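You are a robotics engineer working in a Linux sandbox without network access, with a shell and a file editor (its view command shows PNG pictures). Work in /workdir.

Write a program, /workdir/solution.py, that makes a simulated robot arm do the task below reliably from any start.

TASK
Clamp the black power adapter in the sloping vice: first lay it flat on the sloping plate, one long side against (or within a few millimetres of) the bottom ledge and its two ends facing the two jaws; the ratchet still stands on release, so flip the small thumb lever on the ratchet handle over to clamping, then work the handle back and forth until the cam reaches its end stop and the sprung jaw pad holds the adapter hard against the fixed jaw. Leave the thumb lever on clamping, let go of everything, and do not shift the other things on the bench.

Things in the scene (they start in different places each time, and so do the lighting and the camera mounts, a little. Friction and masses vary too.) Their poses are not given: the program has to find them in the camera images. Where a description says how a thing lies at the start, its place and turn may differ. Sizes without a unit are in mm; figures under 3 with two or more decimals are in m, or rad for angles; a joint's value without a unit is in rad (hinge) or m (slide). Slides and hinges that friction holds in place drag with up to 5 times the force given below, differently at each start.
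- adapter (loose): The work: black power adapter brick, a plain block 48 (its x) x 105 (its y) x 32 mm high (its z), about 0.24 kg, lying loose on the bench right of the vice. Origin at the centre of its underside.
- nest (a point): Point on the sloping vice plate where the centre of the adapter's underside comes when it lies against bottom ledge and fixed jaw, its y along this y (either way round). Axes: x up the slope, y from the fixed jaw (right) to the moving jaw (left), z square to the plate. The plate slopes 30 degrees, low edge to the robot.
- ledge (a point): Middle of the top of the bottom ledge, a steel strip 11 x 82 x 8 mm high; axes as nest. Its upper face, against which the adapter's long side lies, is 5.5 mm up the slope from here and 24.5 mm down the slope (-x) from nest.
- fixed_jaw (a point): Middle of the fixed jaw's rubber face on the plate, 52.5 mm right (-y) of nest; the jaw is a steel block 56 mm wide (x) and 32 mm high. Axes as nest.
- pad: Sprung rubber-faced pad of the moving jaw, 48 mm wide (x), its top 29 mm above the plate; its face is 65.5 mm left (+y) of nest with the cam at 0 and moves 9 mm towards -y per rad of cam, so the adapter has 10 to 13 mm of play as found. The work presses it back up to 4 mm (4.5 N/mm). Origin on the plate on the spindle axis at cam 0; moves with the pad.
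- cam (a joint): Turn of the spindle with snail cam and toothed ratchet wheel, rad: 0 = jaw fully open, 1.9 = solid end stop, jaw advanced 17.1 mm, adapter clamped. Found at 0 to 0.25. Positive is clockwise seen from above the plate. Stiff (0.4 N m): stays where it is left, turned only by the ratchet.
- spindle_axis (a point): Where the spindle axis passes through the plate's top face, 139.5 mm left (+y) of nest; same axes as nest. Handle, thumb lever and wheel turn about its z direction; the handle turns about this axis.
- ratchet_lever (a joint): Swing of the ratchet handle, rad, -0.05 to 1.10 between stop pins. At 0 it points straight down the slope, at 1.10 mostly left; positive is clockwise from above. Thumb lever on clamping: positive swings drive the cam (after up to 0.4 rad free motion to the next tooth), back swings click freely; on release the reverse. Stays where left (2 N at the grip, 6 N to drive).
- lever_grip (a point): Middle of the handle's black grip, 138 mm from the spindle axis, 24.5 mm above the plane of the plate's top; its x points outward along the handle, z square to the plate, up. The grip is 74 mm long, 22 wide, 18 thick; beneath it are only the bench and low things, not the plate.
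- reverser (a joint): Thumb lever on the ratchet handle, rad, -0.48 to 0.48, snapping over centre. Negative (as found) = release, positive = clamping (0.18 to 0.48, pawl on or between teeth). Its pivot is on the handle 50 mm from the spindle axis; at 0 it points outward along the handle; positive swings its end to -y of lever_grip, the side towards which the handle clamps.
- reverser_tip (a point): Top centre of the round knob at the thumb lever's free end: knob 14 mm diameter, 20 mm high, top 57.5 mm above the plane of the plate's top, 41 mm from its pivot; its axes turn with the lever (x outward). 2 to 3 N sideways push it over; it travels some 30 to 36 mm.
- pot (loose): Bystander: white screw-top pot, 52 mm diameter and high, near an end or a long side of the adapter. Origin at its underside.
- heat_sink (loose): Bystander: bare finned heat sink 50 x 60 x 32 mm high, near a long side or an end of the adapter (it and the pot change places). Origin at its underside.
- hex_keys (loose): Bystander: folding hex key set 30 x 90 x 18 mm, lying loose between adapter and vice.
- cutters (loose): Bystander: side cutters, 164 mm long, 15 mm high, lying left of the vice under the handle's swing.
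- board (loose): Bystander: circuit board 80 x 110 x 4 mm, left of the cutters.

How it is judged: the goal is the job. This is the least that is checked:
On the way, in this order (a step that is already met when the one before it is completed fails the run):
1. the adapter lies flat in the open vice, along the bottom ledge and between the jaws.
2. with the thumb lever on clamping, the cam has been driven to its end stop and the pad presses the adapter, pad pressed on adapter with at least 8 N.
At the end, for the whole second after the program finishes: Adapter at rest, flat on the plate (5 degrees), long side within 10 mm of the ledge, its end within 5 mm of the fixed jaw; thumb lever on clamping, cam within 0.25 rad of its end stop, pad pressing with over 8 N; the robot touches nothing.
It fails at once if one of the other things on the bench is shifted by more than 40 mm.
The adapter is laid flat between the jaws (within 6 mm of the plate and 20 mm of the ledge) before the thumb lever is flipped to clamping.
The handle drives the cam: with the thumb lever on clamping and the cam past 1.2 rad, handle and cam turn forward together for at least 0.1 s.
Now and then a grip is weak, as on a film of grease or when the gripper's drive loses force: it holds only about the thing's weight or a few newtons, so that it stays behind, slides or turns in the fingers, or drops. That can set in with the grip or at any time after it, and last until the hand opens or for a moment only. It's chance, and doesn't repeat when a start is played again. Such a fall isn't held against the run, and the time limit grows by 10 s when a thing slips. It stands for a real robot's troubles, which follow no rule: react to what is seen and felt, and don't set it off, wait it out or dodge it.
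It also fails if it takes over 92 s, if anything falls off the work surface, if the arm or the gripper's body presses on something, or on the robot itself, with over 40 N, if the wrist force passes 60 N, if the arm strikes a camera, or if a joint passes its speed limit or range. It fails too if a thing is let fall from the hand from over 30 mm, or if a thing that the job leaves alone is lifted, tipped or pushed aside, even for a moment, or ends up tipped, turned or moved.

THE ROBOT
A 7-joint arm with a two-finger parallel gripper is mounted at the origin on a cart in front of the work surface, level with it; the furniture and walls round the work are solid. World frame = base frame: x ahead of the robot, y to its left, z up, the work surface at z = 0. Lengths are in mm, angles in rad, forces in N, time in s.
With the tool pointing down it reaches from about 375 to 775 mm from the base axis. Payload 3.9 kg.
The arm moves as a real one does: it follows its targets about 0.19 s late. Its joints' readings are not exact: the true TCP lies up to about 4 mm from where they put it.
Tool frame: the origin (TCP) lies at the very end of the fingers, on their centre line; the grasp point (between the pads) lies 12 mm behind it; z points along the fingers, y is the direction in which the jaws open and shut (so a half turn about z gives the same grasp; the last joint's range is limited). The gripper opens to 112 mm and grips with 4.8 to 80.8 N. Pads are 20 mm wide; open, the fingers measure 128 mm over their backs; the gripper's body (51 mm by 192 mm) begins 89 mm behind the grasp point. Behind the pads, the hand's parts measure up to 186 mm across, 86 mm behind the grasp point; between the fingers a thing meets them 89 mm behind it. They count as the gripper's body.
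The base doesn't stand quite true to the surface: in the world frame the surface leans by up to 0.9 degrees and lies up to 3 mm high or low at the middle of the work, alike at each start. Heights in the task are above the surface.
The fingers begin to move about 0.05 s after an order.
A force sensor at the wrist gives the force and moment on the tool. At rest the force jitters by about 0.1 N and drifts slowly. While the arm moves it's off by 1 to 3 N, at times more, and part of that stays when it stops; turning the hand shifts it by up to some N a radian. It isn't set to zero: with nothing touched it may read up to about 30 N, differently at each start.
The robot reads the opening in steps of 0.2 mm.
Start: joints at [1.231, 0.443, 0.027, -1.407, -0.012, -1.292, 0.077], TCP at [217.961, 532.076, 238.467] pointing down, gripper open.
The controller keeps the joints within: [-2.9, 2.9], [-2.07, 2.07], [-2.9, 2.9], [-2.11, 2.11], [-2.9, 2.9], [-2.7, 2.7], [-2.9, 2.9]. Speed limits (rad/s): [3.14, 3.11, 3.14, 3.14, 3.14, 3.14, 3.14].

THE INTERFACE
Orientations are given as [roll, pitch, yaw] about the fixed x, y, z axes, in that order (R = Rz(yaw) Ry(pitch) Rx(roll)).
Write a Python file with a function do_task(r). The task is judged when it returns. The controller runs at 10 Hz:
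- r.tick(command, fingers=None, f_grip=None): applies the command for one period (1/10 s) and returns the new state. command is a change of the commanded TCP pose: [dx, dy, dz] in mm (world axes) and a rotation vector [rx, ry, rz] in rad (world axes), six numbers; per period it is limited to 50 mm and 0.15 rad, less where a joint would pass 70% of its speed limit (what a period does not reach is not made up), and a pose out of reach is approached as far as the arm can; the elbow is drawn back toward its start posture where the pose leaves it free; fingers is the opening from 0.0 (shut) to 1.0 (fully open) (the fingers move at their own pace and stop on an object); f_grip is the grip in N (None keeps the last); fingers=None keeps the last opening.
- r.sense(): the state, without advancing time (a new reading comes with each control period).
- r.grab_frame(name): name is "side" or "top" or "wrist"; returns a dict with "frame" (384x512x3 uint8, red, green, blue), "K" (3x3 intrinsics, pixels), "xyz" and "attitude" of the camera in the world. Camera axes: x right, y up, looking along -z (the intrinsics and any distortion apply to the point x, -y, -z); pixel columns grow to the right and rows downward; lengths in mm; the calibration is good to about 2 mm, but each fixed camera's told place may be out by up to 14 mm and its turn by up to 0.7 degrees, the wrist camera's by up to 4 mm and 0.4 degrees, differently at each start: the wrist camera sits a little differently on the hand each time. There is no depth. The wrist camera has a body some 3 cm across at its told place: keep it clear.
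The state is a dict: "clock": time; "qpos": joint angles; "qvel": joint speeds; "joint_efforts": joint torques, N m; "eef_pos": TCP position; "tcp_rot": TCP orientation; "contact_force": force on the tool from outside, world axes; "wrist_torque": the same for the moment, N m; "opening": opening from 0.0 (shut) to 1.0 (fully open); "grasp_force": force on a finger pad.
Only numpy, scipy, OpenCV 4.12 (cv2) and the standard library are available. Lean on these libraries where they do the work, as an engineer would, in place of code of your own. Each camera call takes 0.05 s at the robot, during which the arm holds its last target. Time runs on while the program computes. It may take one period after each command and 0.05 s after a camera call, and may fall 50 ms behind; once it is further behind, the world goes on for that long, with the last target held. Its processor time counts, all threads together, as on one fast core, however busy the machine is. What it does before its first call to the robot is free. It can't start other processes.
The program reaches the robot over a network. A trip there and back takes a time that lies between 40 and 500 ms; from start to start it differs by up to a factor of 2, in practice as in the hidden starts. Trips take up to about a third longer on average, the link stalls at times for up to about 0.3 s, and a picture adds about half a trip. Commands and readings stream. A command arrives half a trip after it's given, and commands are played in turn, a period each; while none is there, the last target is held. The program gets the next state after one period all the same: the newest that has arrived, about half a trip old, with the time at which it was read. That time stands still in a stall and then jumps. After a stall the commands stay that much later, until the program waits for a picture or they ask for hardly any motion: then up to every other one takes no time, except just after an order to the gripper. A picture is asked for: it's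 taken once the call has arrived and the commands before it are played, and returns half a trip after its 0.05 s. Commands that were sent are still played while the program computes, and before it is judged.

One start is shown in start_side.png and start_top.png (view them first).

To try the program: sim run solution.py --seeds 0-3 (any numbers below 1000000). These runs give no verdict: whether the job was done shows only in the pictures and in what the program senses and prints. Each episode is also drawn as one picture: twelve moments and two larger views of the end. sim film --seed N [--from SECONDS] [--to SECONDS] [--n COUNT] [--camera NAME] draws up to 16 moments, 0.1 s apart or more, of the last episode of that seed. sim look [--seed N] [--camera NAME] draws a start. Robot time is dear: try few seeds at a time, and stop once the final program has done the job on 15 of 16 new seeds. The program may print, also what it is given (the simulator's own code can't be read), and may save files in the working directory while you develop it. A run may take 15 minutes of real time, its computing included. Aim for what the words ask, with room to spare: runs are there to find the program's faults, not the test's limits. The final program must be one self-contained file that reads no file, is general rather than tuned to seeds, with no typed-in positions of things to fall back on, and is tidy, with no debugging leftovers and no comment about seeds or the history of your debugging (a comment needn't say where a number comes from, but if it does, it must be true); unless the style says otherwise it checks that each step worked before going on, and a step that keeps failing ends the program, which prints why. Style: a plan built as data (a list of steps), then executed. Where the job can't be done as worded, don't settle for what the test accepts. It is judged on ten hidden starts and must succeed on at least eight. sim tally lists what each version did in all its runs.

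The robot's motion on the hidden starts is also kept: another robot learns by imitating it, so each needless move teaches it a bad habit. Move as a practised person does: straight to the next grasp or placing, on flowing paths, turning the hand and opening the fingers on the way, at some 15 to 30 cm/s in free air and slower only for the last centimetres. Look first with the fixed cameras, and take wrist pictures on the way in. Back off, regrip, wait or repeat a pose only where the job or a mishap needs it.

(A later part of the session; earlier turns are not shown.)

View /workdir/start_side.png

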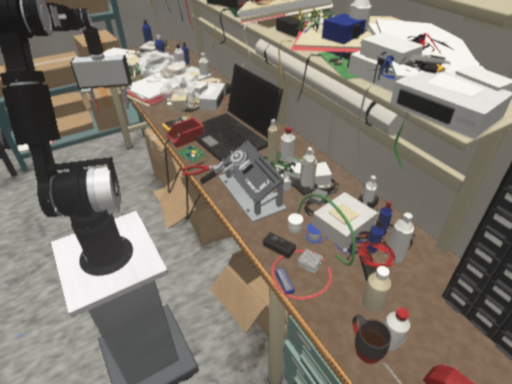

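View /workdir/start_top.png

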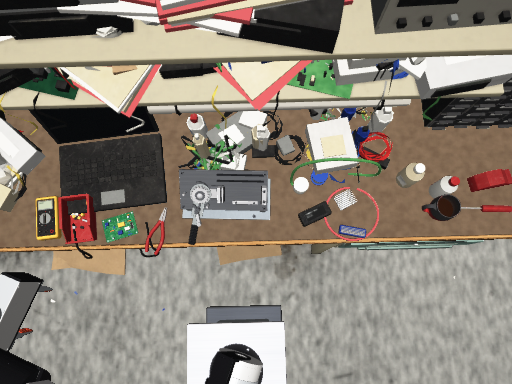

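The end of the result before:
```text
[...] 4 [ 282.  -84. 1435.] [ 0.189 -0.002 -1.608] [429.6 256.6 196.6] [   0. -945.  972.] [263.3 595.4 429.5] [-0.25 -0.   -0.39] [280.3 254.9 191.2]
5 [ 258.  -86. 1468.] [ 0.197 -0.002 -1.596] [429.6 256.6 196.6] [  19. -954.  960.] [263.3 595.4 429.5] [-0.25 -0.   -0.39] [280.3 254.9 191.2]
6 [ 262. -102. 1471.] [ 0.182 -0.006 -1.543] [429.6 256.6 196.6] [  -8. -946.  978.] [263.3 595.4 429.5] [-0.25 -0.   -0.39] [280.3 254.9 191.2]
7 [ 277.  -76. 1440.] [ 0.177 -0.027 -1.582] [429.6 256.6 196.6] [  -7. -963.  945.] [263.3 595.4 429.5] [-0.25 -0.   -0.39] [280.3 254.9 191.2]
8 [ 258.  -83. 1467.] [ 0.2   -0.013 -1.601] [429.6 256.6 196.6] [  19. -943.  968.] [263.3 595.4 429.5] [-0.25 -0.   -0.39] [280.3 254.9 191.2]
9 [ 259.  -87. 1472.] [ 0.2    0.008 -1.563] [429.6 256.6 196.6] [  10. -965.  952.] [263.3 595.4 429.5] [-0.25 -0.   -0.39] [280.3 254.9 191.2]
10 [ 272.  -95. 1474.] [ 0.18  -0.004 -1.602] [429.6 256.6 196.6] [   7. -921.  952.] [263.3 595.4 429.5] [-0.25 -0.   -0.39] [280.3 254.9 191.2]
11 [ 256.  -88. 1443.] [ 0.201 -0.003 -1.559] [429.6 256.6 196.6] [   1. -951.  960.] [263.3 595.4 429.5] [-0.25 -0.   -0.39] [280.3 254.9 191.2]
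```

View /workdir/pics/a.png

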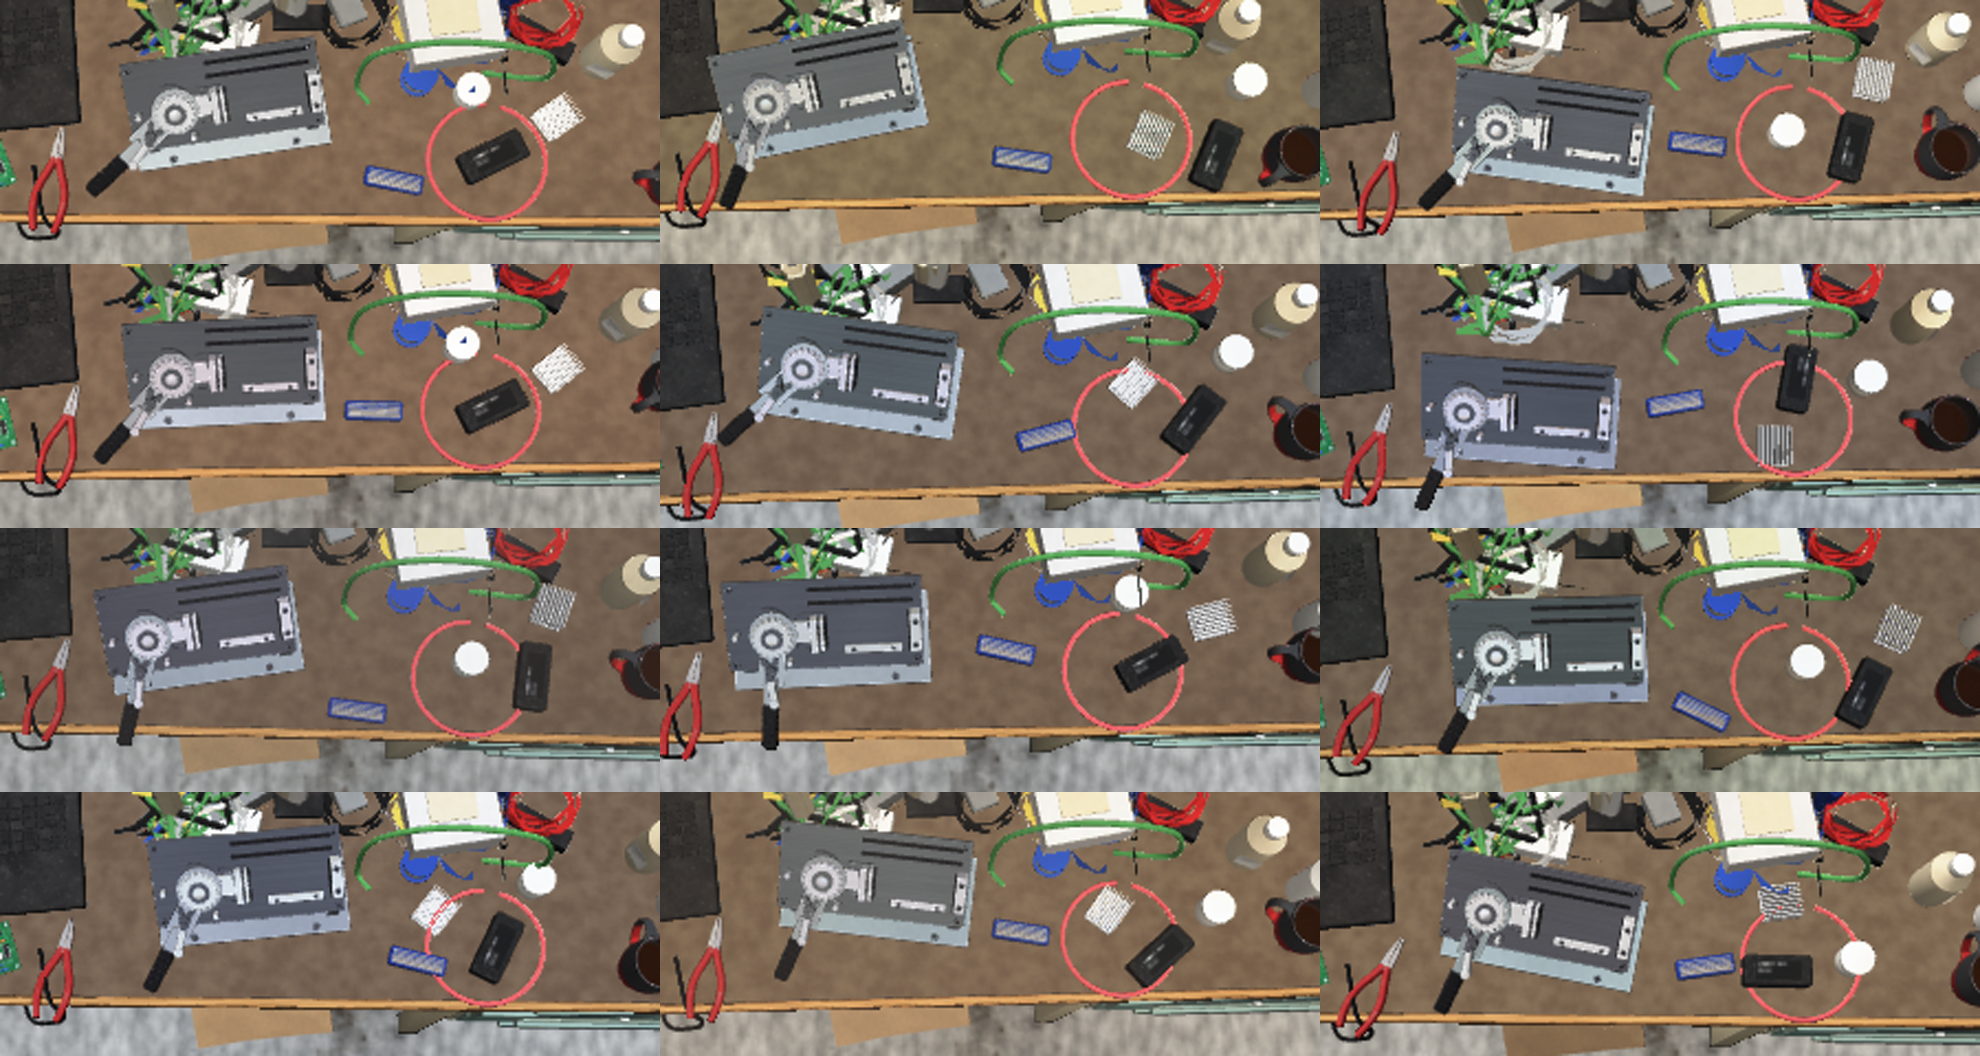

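```bash
cd /workdir; cat > lib.py <<'E'
import numpy as np, cv2, pickle
from scipy.spatial.transform import Rotation as Rot, Slerp
def rpy(a): return Rot.from_euler('xyz',a).as_matrix()
class Cam:
    def __init__(s,f):
        s.img=f['frame']; s.K=f['K']; s.p=np.array(f['xyz'],float); s.R=rpy(f['attitude'])@np.diag([1,-1,-1])
    def proj(s,P):
        q=(np.asarray(P,float)-s.p)@s.R; q=q@s.K.T; return q[...,:2]/q[...,2:]
    def ray(s,uv):
        uv=np.asarray(uv,float); h=np.concatenate([uv,np.ones(uv.shape[:-1]+(1,))],-1)
        return h@np.linalg.inv(s.K).T@s.R.T
    def hit(s,uv,p0,n=(0,0,1)):
        d=s.ray(uv); n=np.array(n,float); t=((np.array(p0)-s.p)@n)/(d@n); return s.p+d*t[...,None]
def tri(cs,uvs):
    A=np.zeros((3,3));b=np.zeros(3)
    for c,uv in zip(cs,uvs):
        d=c.ray(uv);d/=np.linalg.norm(d);M=np.eye(3)-np.outer(d,d);A+=M;b+=M@c.p
    return np.linalg.solve(A,b)
def down(yaw): return rpy([np.pi,0,yaw])
class Arm:
    def __init__(s,r):
        s.r=r; s.s=r.sense(); s.p=s.s['eef_pos'].copy(); s.R=rpy(s.s['tcp_rot']); s.log=[]
    def step(s,p,R,fingers=None,f=None):
        c=np.r_[p-s.p,Rot.from_matrix(R@s.R.T).as_rotvec()]
        s.s=s.r.tick(c,fingers,f); s.p=np.array(p,float); s.R=R; s.log.append((s.p,s.R,s.s)); return s.s
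    def go(s,p,R=None,v=200,fingers=None,f=None):
        R=s.R if R is None else R; p=np.array(p,float)
        p0,R0=s.p,s.R; rv=Rot.from_matrix(R@R0.T).as_rotvec()
        n=int(np.ceil(max(np.linalg.norm(p-p0)/v,np.linalg.norm(rv)/0.8,0.1)*15))
        for i in range(1,n+1):
            t=i/n;t=t*t*(3-2*t); s.step(p0+(p-p0)*t,Rot.from_rotvec(rv*t).as_matrix()@R0,fingers,f)
    def wait(s,n,fingers=None,f=None):
        for i in range(n): s.step(s.p,s.R,fingers,f)
E
python3 - <<'E'
from lib import *
d=pickle.load(open('d/s0.pkl','rb')); t=Cam(d['top']); s=Cam(d['side']); print(d['top'].keys())
T=lambda u,v:(120+(u+.5)/5-.5,130+(v+.5)/5-.5); S=lambda u,v:(160+(u+.5)/5-.5,120+(v+.5)/5-.5)
for n,a,b in [('hub',(448,312),(385,178)),('pl TR',(765,137),(668,262)),('pl TL',(323,198),(415,93)),('pl BR',(795,335),(555,398)),('base BR',(803,375),(540,492)),('adapter',(1170,405),(735,720)),('pot',(1123,252),(825,595)),('grip',(292,452),(232,200))]:
    print(n,tri([t,s],[T(*a),S(*b)]).round())
E
```

```text
dict_keys(['frame', 'K', 'xyz', 'attitude'])
hub [544.  73. 125.]
pl TR [ 658. -127.  128.]
pl TL [617. 153. 131.]
pl BR [ 543. -150.   72.]
base BR [ 528. -158.   -3.]
adapter [ 505. -405.   18.]
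pot [ 604. -372.   42.]
grip [463. 177.  73.]
```

```bash
cd /workdir; cat > probe1.py <<'E'
import sys; sys.path.insert(0,'/workdir')
from lib import *
def do_task(r):
    a=Arm(r); out=[]
    def shot():
        a.wait(5); f=r.grab_frame('wrist'); out.append((f,r.sense()))
    Rv=rpy([0,0,0.14])@rpy([0,-np.pi/6,0])
    D=down(0); c=np.array([560,-10,95.])
    a.go([430,50,260],down(0.14),v=300); shot()
    for off,R in [((-30,0,130),Rv@D),((-40,-60,80),Rv@D),((-70,90,90),Rv@D),((0,20,110),Rv@down(np.pi/2)),((0,-60,70),Rv@down(np.pi/2)),((0,-20,130),Rv@down(-np.pi/2))]:
        a.go(c+Rv@np.array(off),R); shot()
    a.go([480,-100,260],down(0)); shot()
    a.go([470,-400,180],down(-0.8)); shot()
    a.go([505,-405,110],down(-1.15),fingers=0.65); shot()
    a.wait(10,fingers=0.0); shot()
    pickle.dump((out,a.log),open('d/p1.pkl','wb'))
E
sim run probe1.py --seeds 0; python3 - <<'E'
from lib import *
out,log=pickle.load(open('d/p1.pkl','rb'))
ims=[f['frame'][:,:,::-1] for f,s in out]+[out[0][0]['frame']*0]
cv2.imwrite('pics/a.png',np.vstack([np.hstack(ims[i:i+3]) for i in range(0,12,3)]))
np.set_printoptions(precision=2,suppress=True,linewidth=200)
for f,s in out:
    c=Cam(f);R=rpy(s['tcp_rot']); print(s['eef_pos'],s['qpos'],R.T@(c.p-s['eef_pos']),Rot.from_matrix(R.T@c.R).as_rotvec(), s['contact_force'])
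for p,R,s in log[:50]: print(round(s['clock'],2),p,s['eef_pos'],s['contact_force'])
for p,R,s in log[-18:]: print(round(s['clock'],2),p,s['eef_pos'],s['opening'],s['grasp_force'])
E
```

View /workdir/pics/a.png

```text
seed 0: ran (31.09 s)
  peaks (forces smoothed over 0.04 s; joint_speed as a share of its limit): {'wrist_N': 1.01, 'joint_speed': 0.58}
seed 0 drawn, picture: /workdir/pics/film_13_0.png
1 run
[431.41  51.09 259.52] [ 0.49  0.21 -0.33 -1.7   0.07 -1.24 -0.  ] [  75.29   18.04 -192.04] [-0.19 -0.2   1.56] [  5.51   5.   -11.37]
[471.29 -22.34 194.89] [ 0.66  0.15 -0.72 -2.11  0.45 -0.43 -0.54] [  75.94   18.04 -192.09] [-0.19 -0.2   1.56] [  5.17   5.12 -10.01]
[494.01 -79.21 144.77] [ 0.17  0.27 -0.47 -2.09  0.81 -0.44 -1.07] [  75.59   17.75 -191.8 ] [-0.2  -0.2   1.56] [  5.29   5.23 -10.04]
[452.71  64.23 143.96] [ 1.14  0.88 -1.46 -2.11  1.52 -0.91 -1.22] [  75.98   18.31 -192.01] [-0.2  -0.19  1.56] [  5.26   4.95 -10.08]
[511.3    2.45 195.23] [ 0.92  0.59 -1.23 -1.93  1.13 -0.73 -2.6 ] [  75.88   17.82 -191.76] [-0.2  -0.2   1.56] [  2.14   6.73 -11.49]
[543.46 -73.57 161.55] [ 0.5   0.54 -0.92 -1.89  1.12 -0.68 -2.79] [  75.96   17.51 -191.77] [-0.19 -0.2   1.56] [  2.48   6.44 -11.39]
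[506.95 -36.18 212.45] [ 0.8   0.49 -1.17 -1.91  1.03 -0.76  0.52] [  76.35   18.11 -191.96] [-0.19 -0.19  1.56] [  4.1    2.19 -10.99]
[488.95 -99.78 265.62] [ 0.11  0.35 -0.32 -1.51  0.11 -1.31 -0.22] [  76.23   17.96 -192.32] [-0.19 -0.19  1.56] [  5.29   4.83 -11.18]
[ 479.28 -399.91  182.78] [-0.54  0.64 -0.17 -1.27  0.11 -1.26  0.09] [  76.05   17.85 -191.72] [-0.2  -0.19  1.56] [  5.05   2.54 -11.18]
[ 515.88 -402.99  115.17] [-0.54  0.74 -0.12 -1.26  0.1  -1.15  0.48] [  75.31   17.88 -192.18] [-0.2  -0.2   1.56] [  3.99   1.89 -11.22]
[ 513.42 -404.76  114.87] [-0.59  0.72 -0.04 -1.28  0.03 -1.15  0.52] [  75.88   17.98 -191.77] [-0.2  -0.2   1.56] [  4.53   2.36 -11.29]
0.07 [218.63 529.82 237.93] [217.78 531.76 237.82] [  3.53   6.69 -11.25]
0.17 [221.1  524.22 238.18] [217.79 531.76 237.83] [  3.57   6.74 -11.11]
0.27 [225.06 515.24 238.6 ] [217.62 531.25 237.98] [  3.76   6.95 -11.32]
0.38 [230.37 503.17 239.15] [218.73 526.49 238.13] [  2.54   7.89 -10.39]
0.48 [236.92 488.31 239.84] [222.6  518.92 238.9 ] [  3.71   6.96 -11.22]
0.57 [244.56 470.96 240.63] [226.79 510.45 239.39] [  2.54   8.12 -12.26]
0.68 [253.18 451.4  241.53] [232.8  497.75 239.98] [  2.16   7.52 -10.99]
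0.78 [262.63 429.94 242.52] [240.09 482.21 240.89] [  2.29   7.29 -10.43]
0.88 [272.8  406.86 243.58] [248.26 464.29 241.89] [  3.47   6.8  -11.8 ]
0.98 [283.55 382.45 244.71] [257.97 442.64 243.02] [  3.11   6.28 -12.23]
1.08 [294.75 357.02 245.88] [267.69 420.79 244.09] [  3.71   7.94 -10.78]
1.18 [306.28 330.86 247.08] [278.1  397.39 245.25] [  4.48   6.32 -11.2 ]
1.27 [318.   304.25 248.3 ] [288.13 374.86 246.34] [  3.5    6.58 -11.17]
1.38 [329.78 277.5  249.53] [300.51 347.14 247.55] [  5.07   8.09 -11.16]
1.48 [341.5  250.9  250.76] [312.17 320.84 248.68] [  4.91   6.82 -10.62]
1.57 [353.03 224.73 251.96] [321.89 298.78 249.69] [  3.81   6.39 -11.17]
1.68 [364.23 199.3  253.13] [335.45 267.78 251.1 ] [  4.36   5.96 -11.52]
1.77 [374.98 174.9  254.25] [346.08 243.79 252.17] [  4.39   7.14 -11.71]
1.88 [385.15 151.82 255.32] [357.72 218.23 253.35] [  5.38   5.68 -11.1 ]
1.98 [394.6  130.35 256.3 ] [370.06 191.49 254.52] [  5.29   5.38 -10.86]
2.08 [403.22 110.8  257.2 ] [380.02 167.37 255.09] [  5.12   5.54 -11.17]
2.18 [410.86  93.44 258.  ] [388.01 144.1  256.3 ] [  4.02   5.56 -11.87]
2.27 [417.41  78.59 258.68] [395.51 126.69 258.16] [  5.06   5.84 -10.26]
2.38 [422.72  66.52 259.24] [404.97 104.71 259.46] [  4.81   4.64 -11.83]
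2.48 [426.68  57.54 259.65] [411.98  88.27 260.17] [  5.04   4.71 -11.59]
2.58 [429.15  51.93 259.91] [417.41  75.49 260.74] [  5.12   4.69 -10.82]
2.67 [430.  50. 260.] [422.13  64.14 261.29] [  5.62   5.23 -11.56]
2.78 [430.  50. 260.] [426.22  54.34 261.73] [  6.44   4.72 -12.21]
2.88 [430.  50. 260.] [428.38  50.18 261.34] [  5.61   4.2  -11.18]
2.98 [430.  50. 260.] [429.27  50.59 260.78] [  5.64   5.   -11.1 ]
3.08 [430.  50. 260.] [429.58  51.64 260.28] [  5.73   5.74 -11.44]
3.17 [430.  50. 260.] [430.32  51.26 260.  ] [  5.52   4.93 -11.66]
3.44 [431.12  47.96 258.11] [431.96  51.08 259.88] [  5.34   5.16 -11.13]
3.53 [434.15  42.44 252.99] [430.46  50.2  259.84] [  5.23   5.53 -11.47]
3.63 [438.62  34.3  245.44] [431.23  48.17 257.91] [  5.29   5.12 -12.14]
3.73 [444.05  24.41 236.27] [433.46  44.4  254.32] [  5.49   5.31 -10.82]
3.83 [449.95  13.65 226.29] [437.39  39.86 248.22] [  6.05   4.97 -10.22]
3.94 [455.86   2.89 216.31] [442.81  32.53 239.41] [  5.06   6.11 -11.68]
4.03 [461.29  -6.99 207.15] [448.01  22.86 231.1 ] [ 4.62  5.66 -9.83]
4.14 [465.76 -15.14 199.59] [454.32  11.42 220.92] [  5.33   3.76 -10.93]
4.23 [468.79 -20.66 194.47] [459.07   3.26 212.48] [ 5.06  4.09 -9.94]
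4.33 [469.91 -22.7  192.58] [463.24  -5.71 206.16] [  4.56   4.76 -10.09]
4.44 [469.91 -22.7  192.58] [465.96 -14.33 200.02] [  5.1    4.22 -10.5 ]
4.53 [469.91 -22.7  192.58] [467.5  -19.42 196.71] [  5.26   5.08 -10.71]
4.63 [469.91 -22.7  192.58] [469.04 -21.33 195.77] [  4.8    5.36 -10.33]
4.73 [469.91 -22.7  192.58] [470.57 -21.8  195.94] [ 5.3   4.93 -9.65]
4.83 [469.91 -22.7  192.58] [471.1  -22.15 195.54] [  5.1    4.98 -10.06]
5.08 [471.73 -26.93 189.01] [471.32 -22.32 194.56] [  5.13   4.97 -10.18]
5.17 [476.27 -37.51 180.06] [471.39 -22.59 193.94] [ 4.55  4.4  -9.94]
5.27 [482.19 -51.26 168.43] [472.18 -26.19 190.57] [ 5.44  4.67 -9.29]
27.5 [ 505. -405.  110.] [ 506.11 -407.85  121.37] 0.6490544157002675 0.0
27.6 [ 505. -405.  110.] [ 509.52 -406.47  118.31] 0.6490544157002675 0.0
27.69 [ 505. -405.  110.] [ 512.74 -403.86  116.68] 0.6490544157002675 0.0
28.02 [ 505. -405.  110.] [ 515.69 -404.02  114.81] 0.6490544157002675 0.0
28.13 [ 505. -405.  110.] [ 515.05 -404.95  114.38] 0.581400535236396 0.0
28.23 [ 505. -405.  110.] [ 513.93 -404.77  113.05] 0.47569134701159677 0.0
28.32 [ 505. -405.  110.] [ 513.29 -404.53  111.91] 0.37421052631578944 0.0
28.42 [ 505. -405.  110.] [ 513.12 -404.44  112.15] 0.27061552185548615 0.0
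28.42 [ 505. -405.  110.] [ 513.12 -404.44  112.15] 0.27061552185548615 0.0
28.42 [ 505. -405.  110.] [ 513.12 -404.44  112.15] 0.27061552185548615 0.0
28.73 [ 505. -405.  110.] [ 513.38 -404.78  114.63] 0.004228367528991971 0.0
28.82 [ 505. -405.  110.] [ 513.31 -404.83  114.74] 0.004228367528991971 0.0
28.93 [ 505. -405.  110.] [ 513.34 -404.78  114.75] 0.004228367528991971 0.0
29.02 [ 505. -405.  110.] [ 513.41 -404.71  114.77] 0.004228367528991971 0.0
29.13 [ 505. -405.  110.] [ 513.43 -404.73  114.83] 0.004228367528991971 0.0
29.23 [ 505. -405.  110.] [ 513.39 -404.76  114.85] 0.004228367528991971 0.0
29.33 [ 505. -405.  110.] [ 513.4  -404.77  114.85] 0.004228367528991971 0.0
29.43 [ 505. -405.  110.] [ 513.39 -404.76  114.86] 0.004228367528991971 0.0
```

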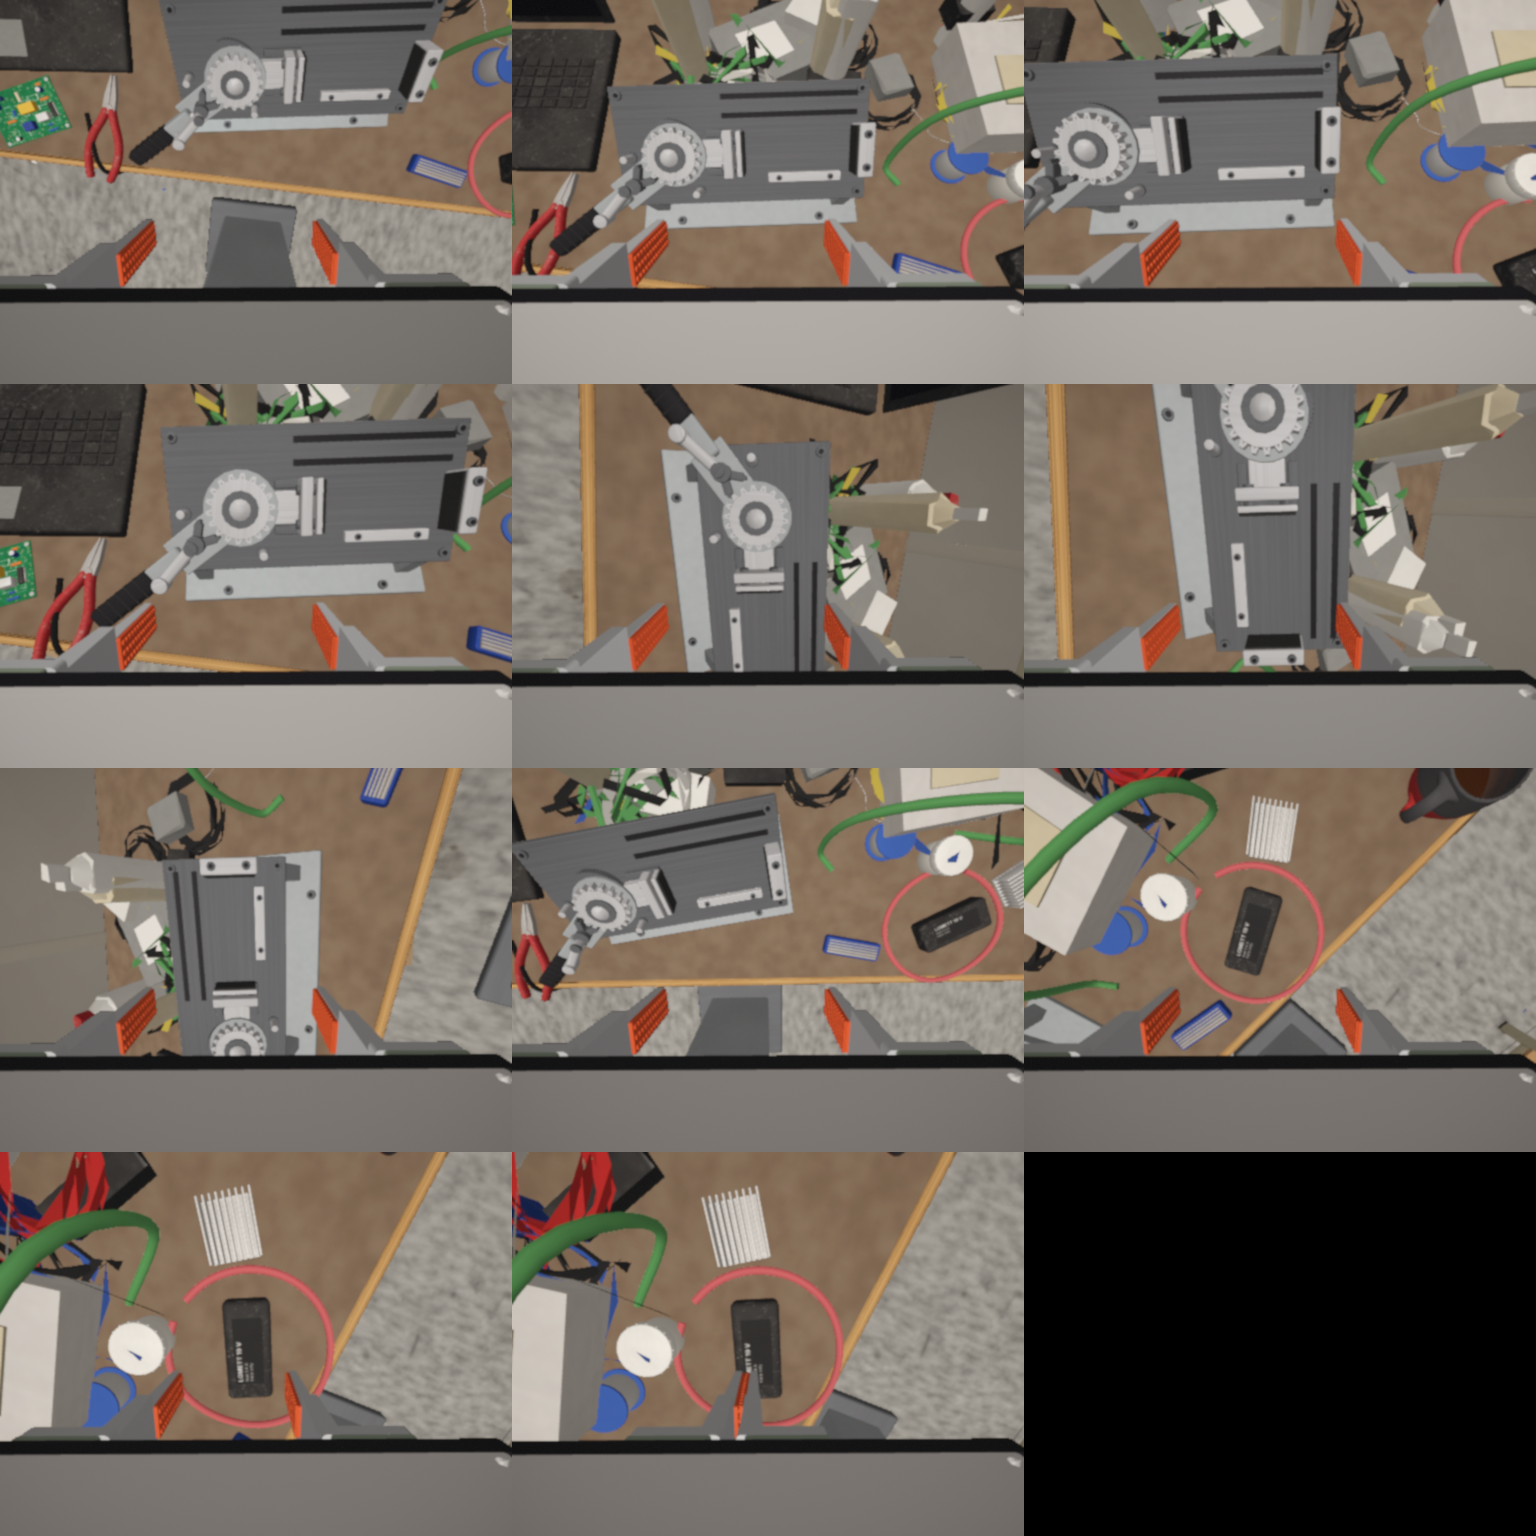

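```bash
cd /workdir; cat > kin.py <<'E'
from lib import *
from scipy.optimize import least_squares
out,log=pickle.load(open('d/p1.pkl','rb'))
Q=np.array([s['qpos'] for _,_,s in log]);P=np.array([s['eef_pos'] for _,_,s in log]);RR=np.array([rpy(s['tcp_rot']) for _,_,s in log])
import itertools
def fk(q,sg,x,Rt):
    R=np.tile(np.eye(3),(len(q),1,1));p=np.zeros((len(q),3))
    offs=[(0,0,0),(x[4],0,x[0]),(0,0,0),(x[5],0,x[1]),(x[6],0,0),(0,0,x[2]),(x[7],0,0)]
    for i in range(7):
        p=p+R@np.array(offs[i],float); ax=np.array([0,0,1.]) if i%2==0 else np.array([0,1.,0])
        R=R@Rot.from_rotvec(np.outer(q[:,i]*sg[i],ax)).as_matrix()
    return p+R@np.array([0,0,x[3]]),R
best=[]
for sg in itertools.product([1,-1],repeat=7):
    p,R=fk(Q,sg,np.zeros(8),None); M=Rot.from_matrix(R.transpose(0,2,1)@RR); m=M.mean(); best.append(((m.inv()*M).magnitude().std()+(m.inv()*M).magnitude().mean(),sg,m.as_rotvec()))
best.sort(key=lambda t:t[0]);print(best[:3])
sg=best[0][1]
r=least_squares(lambda x:(fk(Q,sg,x,None)[0]-P).ravel(),np.r_[300,400,400,300,0,0,0,0.]);print(r.x.round(2),np.abs(r.fun).max())
E
python3 kin.py; python3 - <<'E'
from lib import *
out,log=pickle.load(open('d/p1.pkl','rb'))
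def z(i,x0,y0,x1,y1,k): return cv2.resize(out[i][0]['frame'][y0:y1,x0:x1,::-1],None,fx=k,fy=k,interpolation=cv2.INTER_CUBIC)
cv2.imwrite('pics/a.png',z(3,80,20,500,250,4))
cv2.imwrite('pics/b.png',z(4,120,0,360,290,5))
cv2.imwrite('pics/c.png',z(2,0,40,340,250,5))
E
```

View /workdir/pics/a.png

View /workdir/pics/b.png

View /workdir/pics/c.png

```text
[(np.float64(5.093070866517238e-16), (1, 1, 1, -1, 1, -1, 1), array([1.07833210e-16, 0.00000000e+00, 3.14159265e+00])), (np.float64(0.7463386250867912), (1, 1, 1, 1, -1, -1, -1), array([-3.02013456,  0.38720761,  0.255579  ])), (np.float64(0.9451448917020175), (1, -1, 1, 1, 1, 1, 1), array([-0.51470279, -0.08519887,  3.09797137]))]
[ 2.4765e+02  4.7780e+02  3.9268e+02  2.4602e+02 -8.0500e+00  6.1800e+00
  8.2670e+01 -3.0000e-01] 46.70267059810959
```

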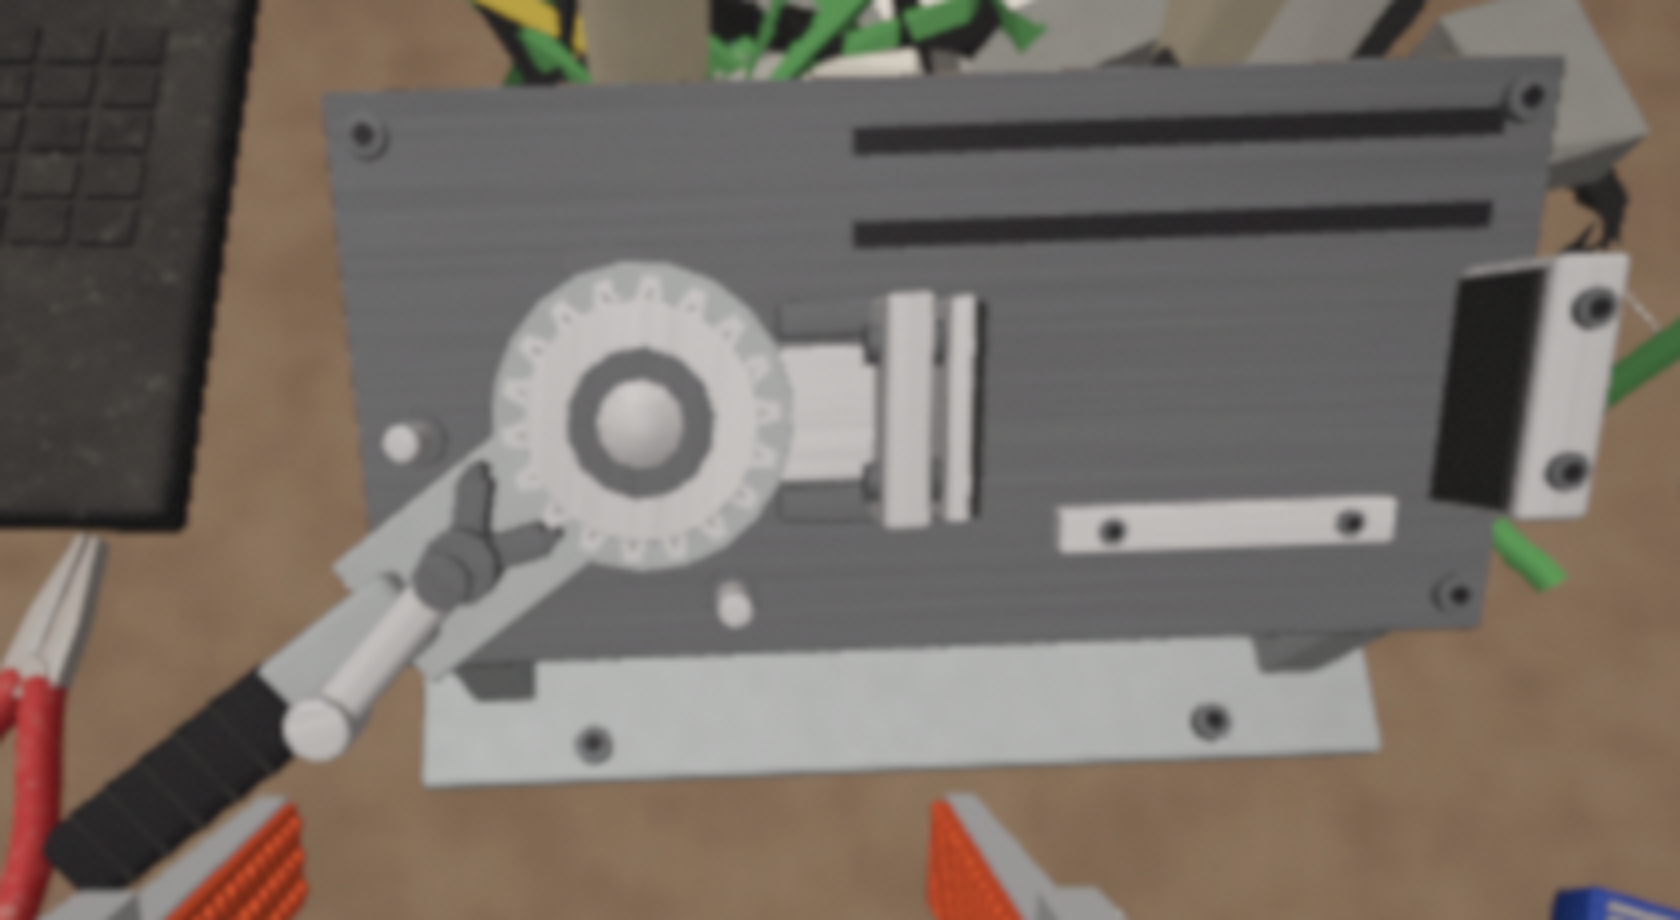

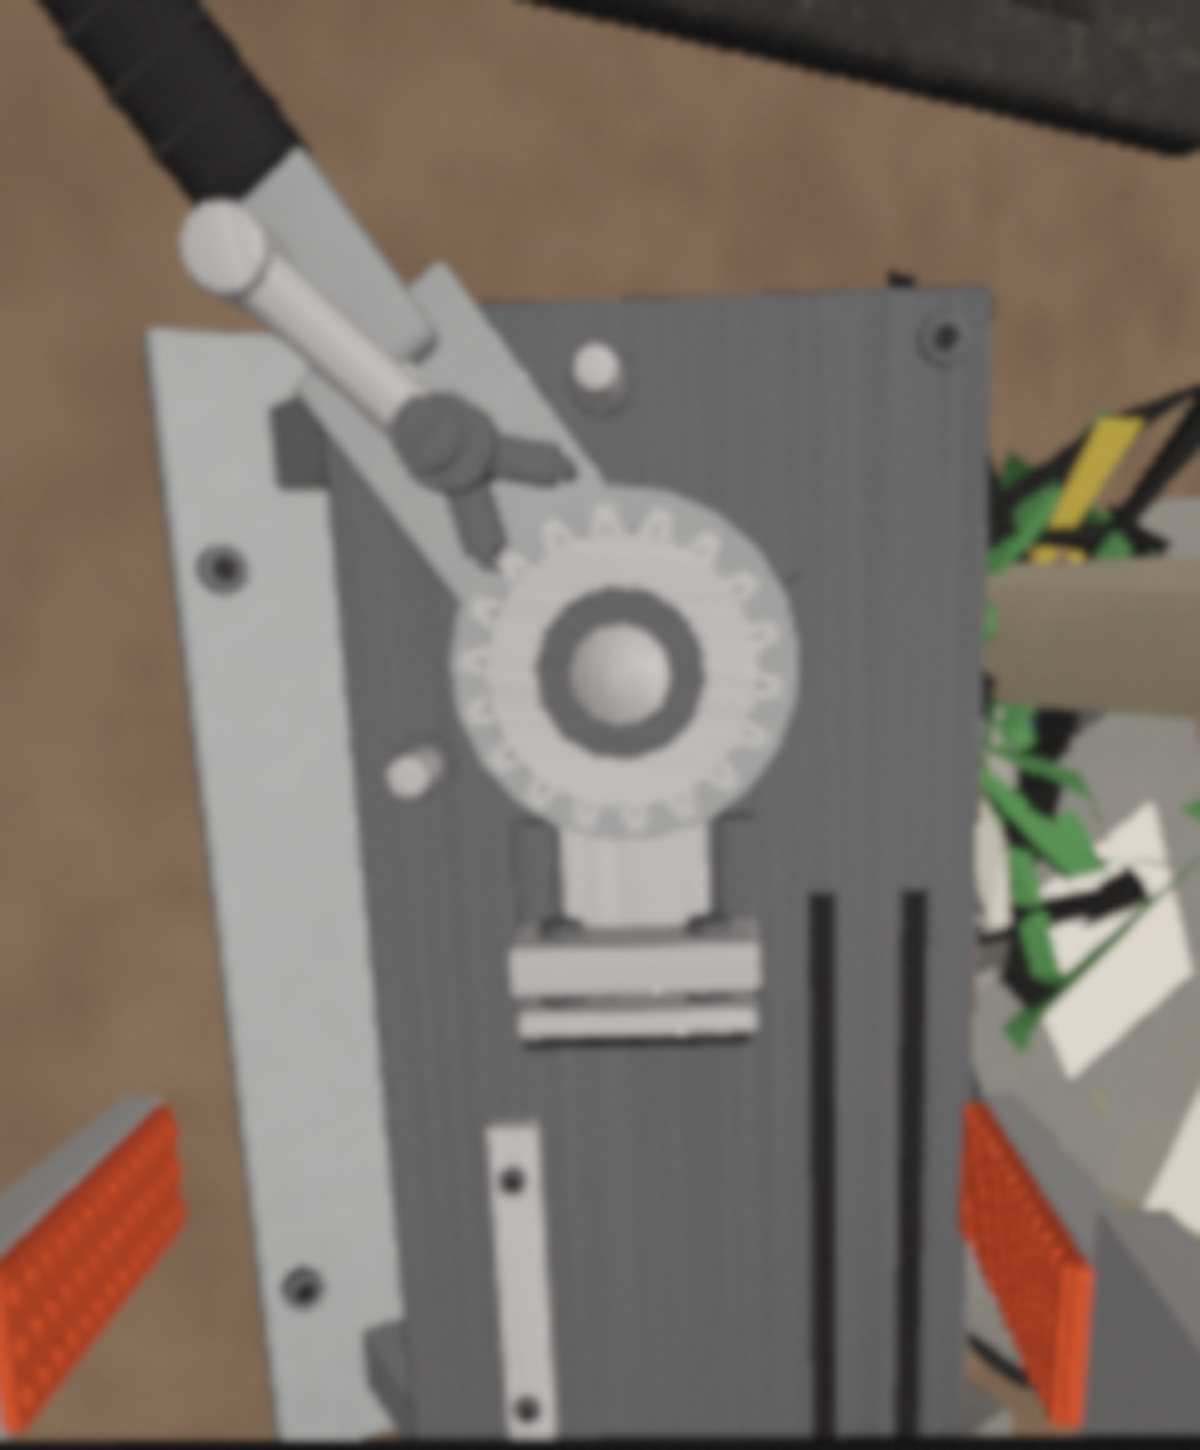

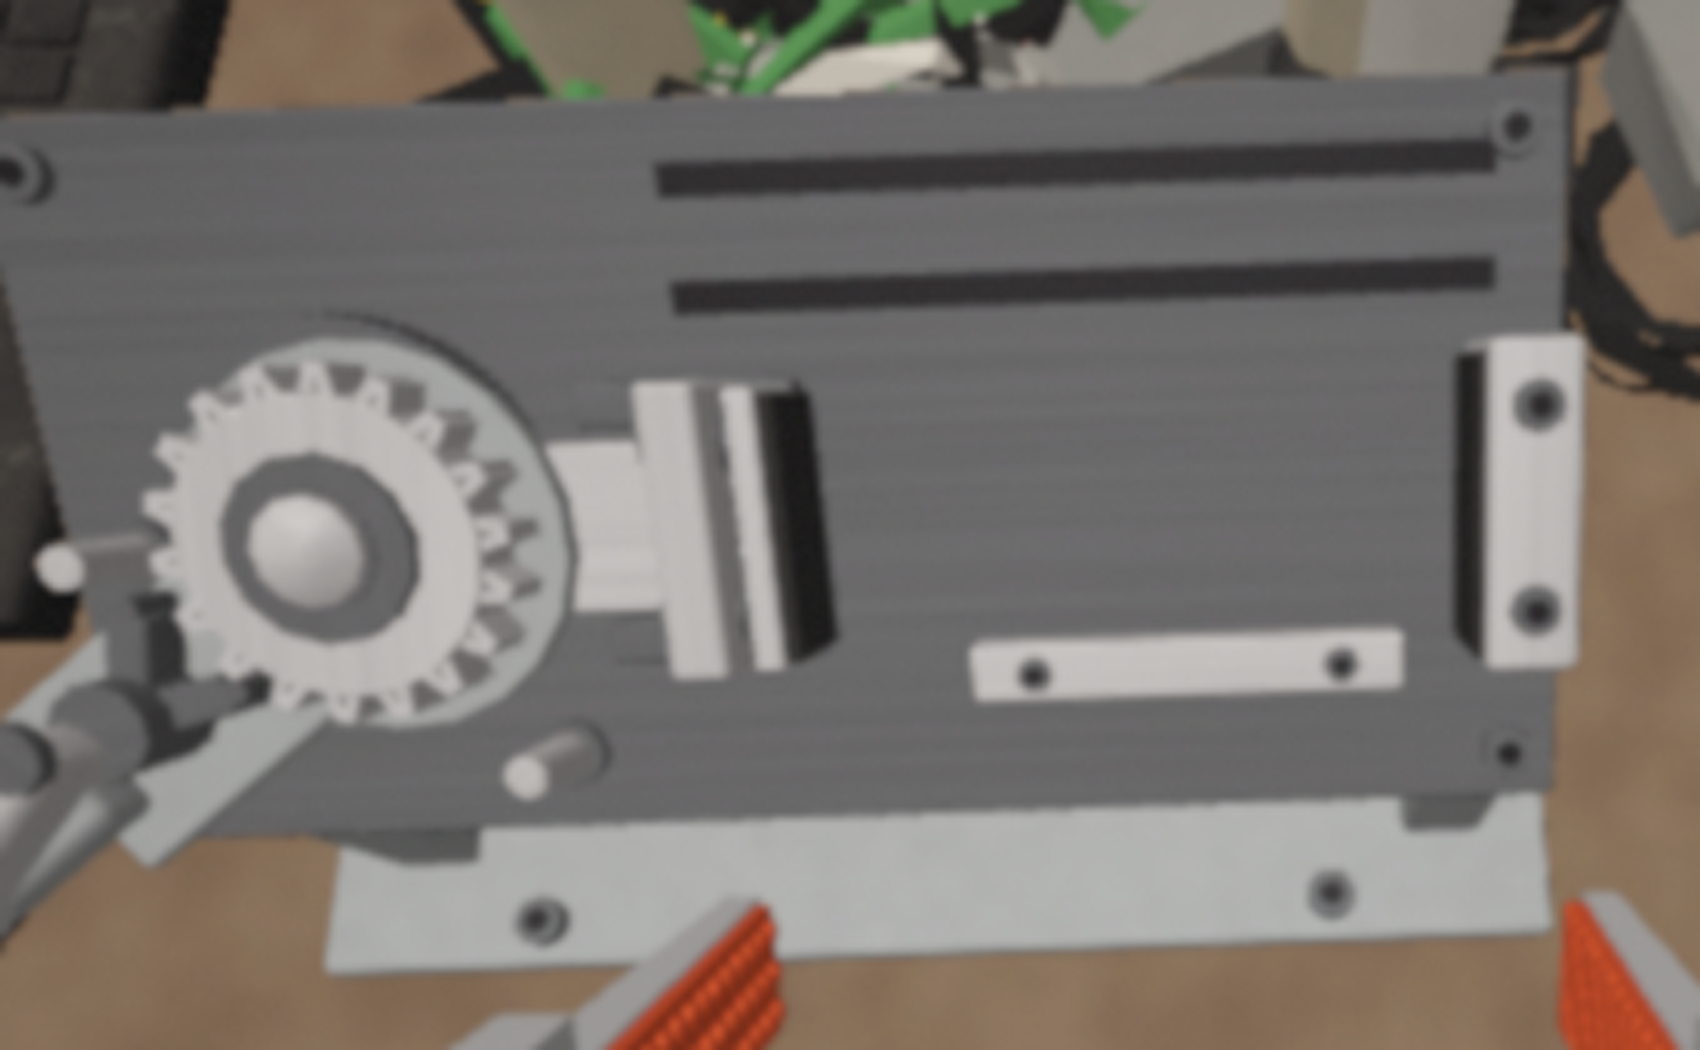

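```bash
cd /workdir; cat > kin.py <<'E'
from lib import *
out,log=pickle.load(open('d/p1.pkl','rb'))
Q=np.array([s['qpos'] for _,_,s in log]);P=np.array([s['eef_pos'] for _,_,s in log])
sg=(1,1,1,-1,1,-1,1)
R=np.tile(np.eye(3),(len(Q),1,1));A=[R[:,:,2:]]
for i in range(7):
    ax=np.array([0,0,1.]) if i%2==0 else np.array([0,1.,0])
    R=R@Rot.from_rotvec(np.outer(Q[:,i]*sg[i],ax)).as_matrix(); A.append(R[:,:,:2] if i%2==0 and i<6 else R[:,:,[0,2]] if i<6 else R[:,:,:2])
A=np.concatenate(A,2).reshape(-1,15); x=np.linalg.lstsq(A,P.ravel(),rcond=None)[0]; print(x.round(2),np.abs(A@x-P.ravel()).max())
E
python3 kin.py; cat > tri.py <<'E'
from lib import *
from scipy.optimize import least_squares
np.set_printoptions(precision=1,suppress=True,linewidth=200)
out,log=pickle.load(open('d/p1.pkl','rb'))
C={'a':(Cam(out[3][0]),80,20,4),'b':(Cam(out[4][0]),120,0,5),'c':(Cam(out[2][0]),0,40,5)}
pts={'plTL':dict(a=(322,94),b=(990,287)),'plTR':dict(a=(1564,56),c=(1568,68)),'plBR':dict(a=(1478,626),c=(1553,790)),
's1LT':dict(a=(852,129),b=(926,890),c=(654,164)),'s1LB':dict(a=(853,156),b=(902,891),c=(659,198)),'s1RB':dict(a=(1504,132),c=(1496,171)),
's2LT':dict(a=(852,223),b=(834,893),c=(670,284)),'s2LB':dict(a=(853,248),b=(810,894),c=(675,315)),'s2RT':dict(a=(1493,201),c=(1495,257)),'s2RB':dict(a=(1490,226),c=(1495,288)),
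'leLT':dict(a=(1058,508),b=(539,1124),c=(970,646)),'leLB':dict(a=(1060,553),b=(487,1127),c=(976,701)),'leRT':dict(a=(1397,497),c=(1403,629)),'leRB':dict(a=(1393,541),c=(1403,686)),
'leb1':dict(a=(1112,531),b=(512,1181),c=(1034,675)),'leb2':dict(a=(1351,523),b=(527,1410),c=(1341,664)),
'jTL':dict(a=(1558,256),c=(1488,338)),'jTR':dict(a=(1629,254),c=(1582,336)),'jBR':dict(a=(1585,516),c=(1575,664)),'jBL':dict(a=(1521,519),c=(1487,667)),
'jrubB':dict(a=(1430,497),c=(1455,637)),'jrubT':dict(a=(1460,281),c=(1455,356)),
'baseL':dict(a=(422,786),b=(146,328),c=(324,973)),'baseR':dict(a=(1381,749),c=(1551,931)),
'hub':dict(a=(640,423),b=(620,674),c=(305,550)),'pin0':dict(a=(735,609),b=(406,777),c=(525,777)),'pin1':dict(a=(400,443),b=(595,366),c=(59,567)),
'knob':dict(a=(316,731),b=(222,245)),'piv':dict(a=(441,581),b=(428,432)),
'blkTL':dict(a=(888,293),b=(760,941),c=(632,384)),'blkTR':dict(a=(934,292),b=(761,989),c=(690,382)),'blkBL':dict(a=(885,528),b=(510,950),c=(673,680)),'blkBR':dict(a=(929,526),b=(513,997),c=(728,678)),
'padTL':dict(a=(951,296),b=(757,1005),c=(722,388)),'padTR':dict(a=(976,295),b=(757,1030),c=(752,387)),'padBL':dict(a=(946,521),b=(518,1014),c=(757,670)),'padBR':dict(a=(970,520),b=(520,1038),c=(786,669)),
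'grip1':dict(a=(256,672),b=(298,148)),'armc':dict(a=(334,568),b=(440,260))
}
W={}
for n,o in pts.items():
    cs=[C[k][0] for k in o]; uv=[(C[k][1]+(v[0]+.5)/C[k][3]-.5,C[k][2]+(v[1]+.5)/C[k][3]-.5) for k,v in o.items()]
    W[n]=tri(cs,uv); W[n+'_e']=max(np.linalg.norm(c.proj(W[n])-u) for c,u in zip(cs,uv))
known={'leLT':(-24.5,41,8),'leLB':(-35.5,41,8),'leRT':(-24.5,-41,8),'leRB':(-35.5,-41,8)}
def fr(x): return rpy([0,0,x[3]])@rpy([0,-np.pi/6,0])
def res(x):
    L=lambda n:fr(x).T@(W[n]-x[:3])
    return np.r_[np.concatenate([L(n)-v for n,v in known.items()]),3*(L('s2LT')-L('s2RT'))[0],3*(L('plTL')-L('plTR'))[0]]
x=least_squares(res,[560,-60,90,.14]).x;print(x,x[3]+0)
for n in pts: print(n,fr(x).T@(W[n]-x[:3]),W[n],round(W[n+'_e'],2))
E
python3 tri.py
```

```text
[276.63   0.    76.4   -0.   465.62   0.   -68.71  -0.   386.9   -0.
 -46.3    0.   351.41   0.     0.  ] 9.947598300641403e-13
[584.6 -66.3 101.9   0.2] 0.17306190557758427
plTL [ 74.2 210.7   5.8] [608.7 151.9 144. ] 2.79
plTR [ 74.5 -73.4  -2.4] [ 662.  -127.2  137.1] 0.21
plBR [-61.1 -73.3  -2.8] [ 546.4 -147.3   68.9] 0.78
s1LT [63.5 91.9  4. ] [620.9  33.3 137.1] 3.04
s1LB [57.9 91.7  4.1] [616.2  32.3 134.4] 3.31
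s1RB [ 57.6 -59.9   0.2] [ 643.9 -116.7  130.9] 0.53
s2LT [43.4 91.8  4.1] [603.8  30.2 127.1] 3.18
s2LB [38.  91.6  4. ] [599.3  29.2 124.4] 3.3
s2RT [ 42.7 -60.   -0.4] [ 631.5 -119.   123. ] 0.53
s2RB [ 37.2 -60.   -0.3] [ 626.8 -119.8  120.3] 0.5
leLT [-23.5  41.8   8.9] [552.9 -29.4  97.9] 3.53
leLB [-34.6  41.3   9.5] [543.3 -31.6  92.9] 3.0
leRT [-25.5 -41.6   6.3] [ 566.9 -111.6   94.6] 0.51
leRB [-36.4 -41.4   7.2] [ 557.1 -113.2   90. ] 0.68
leb1 [-29.4  29.4  12. ] [548.5 -42.7  97.6] 2.99
leb2 [-29.3 -28.9  12. ] [ 558.6 -100.2   97.7] 2.8
jTL [ 27.1 -53.5  31.7] [ 601.2 -117.7  142.9] 0.58
jTR [ 27.  -69.4  30.9] [ 604.4 -133.3  142.2] 0.66
jBR [-28.7 -69.5  30.8] [ 556.9 -141.7  114.3] 0.7
jBL [-28.5 -53.6  32.6] [ 553.4 -126.2  115.9] 0.56
jrubB [-27.  -52.    3.4] [ 568.8 -121.8   91.3] 1.42
jrubT [ 24.9 -52.    3.5] [ 613.  -114.1  117.4] 0.3
baseL [-108.8  216.9  -47.8] [477.9 135.2   6.1] 2.96
baseR [-111.5  -84.1  -52.3] [ 529.7 -161.2    0.9] 0.85
hub [  0.5 142.   41.5] [540.1  70.  138.1] 3.61
pin0 [-43.3 122.   23.7] [515.   45.4 100.8] 3.16
pin1 [ -2.6 196.2  24.9] [536.3 124.4 122.2] 3.56
knob [-56.9 210.3  61.6] [469.5 127.  126.8] 3.07
piv [-27.2 182.3  60.6] [500.1 104.  140.8] 2.93
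blkTL [25.4 88.8 33. ] [574.7  22.1 143.2] 3.59
blkTR [25.4 79.1 33.4] [576.2  12.5 143.5] 3.63
blkBL [-24.1  88.6  33.3] [532.3  14.5 118.7] 3.69
blkBR [-24.   78.9  33.6] [533.9   5.  119. ] 3.59
padTL [24.6 74.9 30.8] [577.5   8.5 140.9] 3.69
padTR [24.6 69.7 31.3] [578.1   3.3 141.3] 3.6
padBL [-23.3  74.6  31.2] [536.4   1.  117.3] 3.37
padBR [-23.3  69.4  31.5] [537.3  -4.1 117.6] 3.38
grip1 [-48.6 228.7  41.5] [483.2 148.1 113.5] 3.1
armc [-29.  214.8  23.4] [511.3 138.9 107.6] 2.72
```

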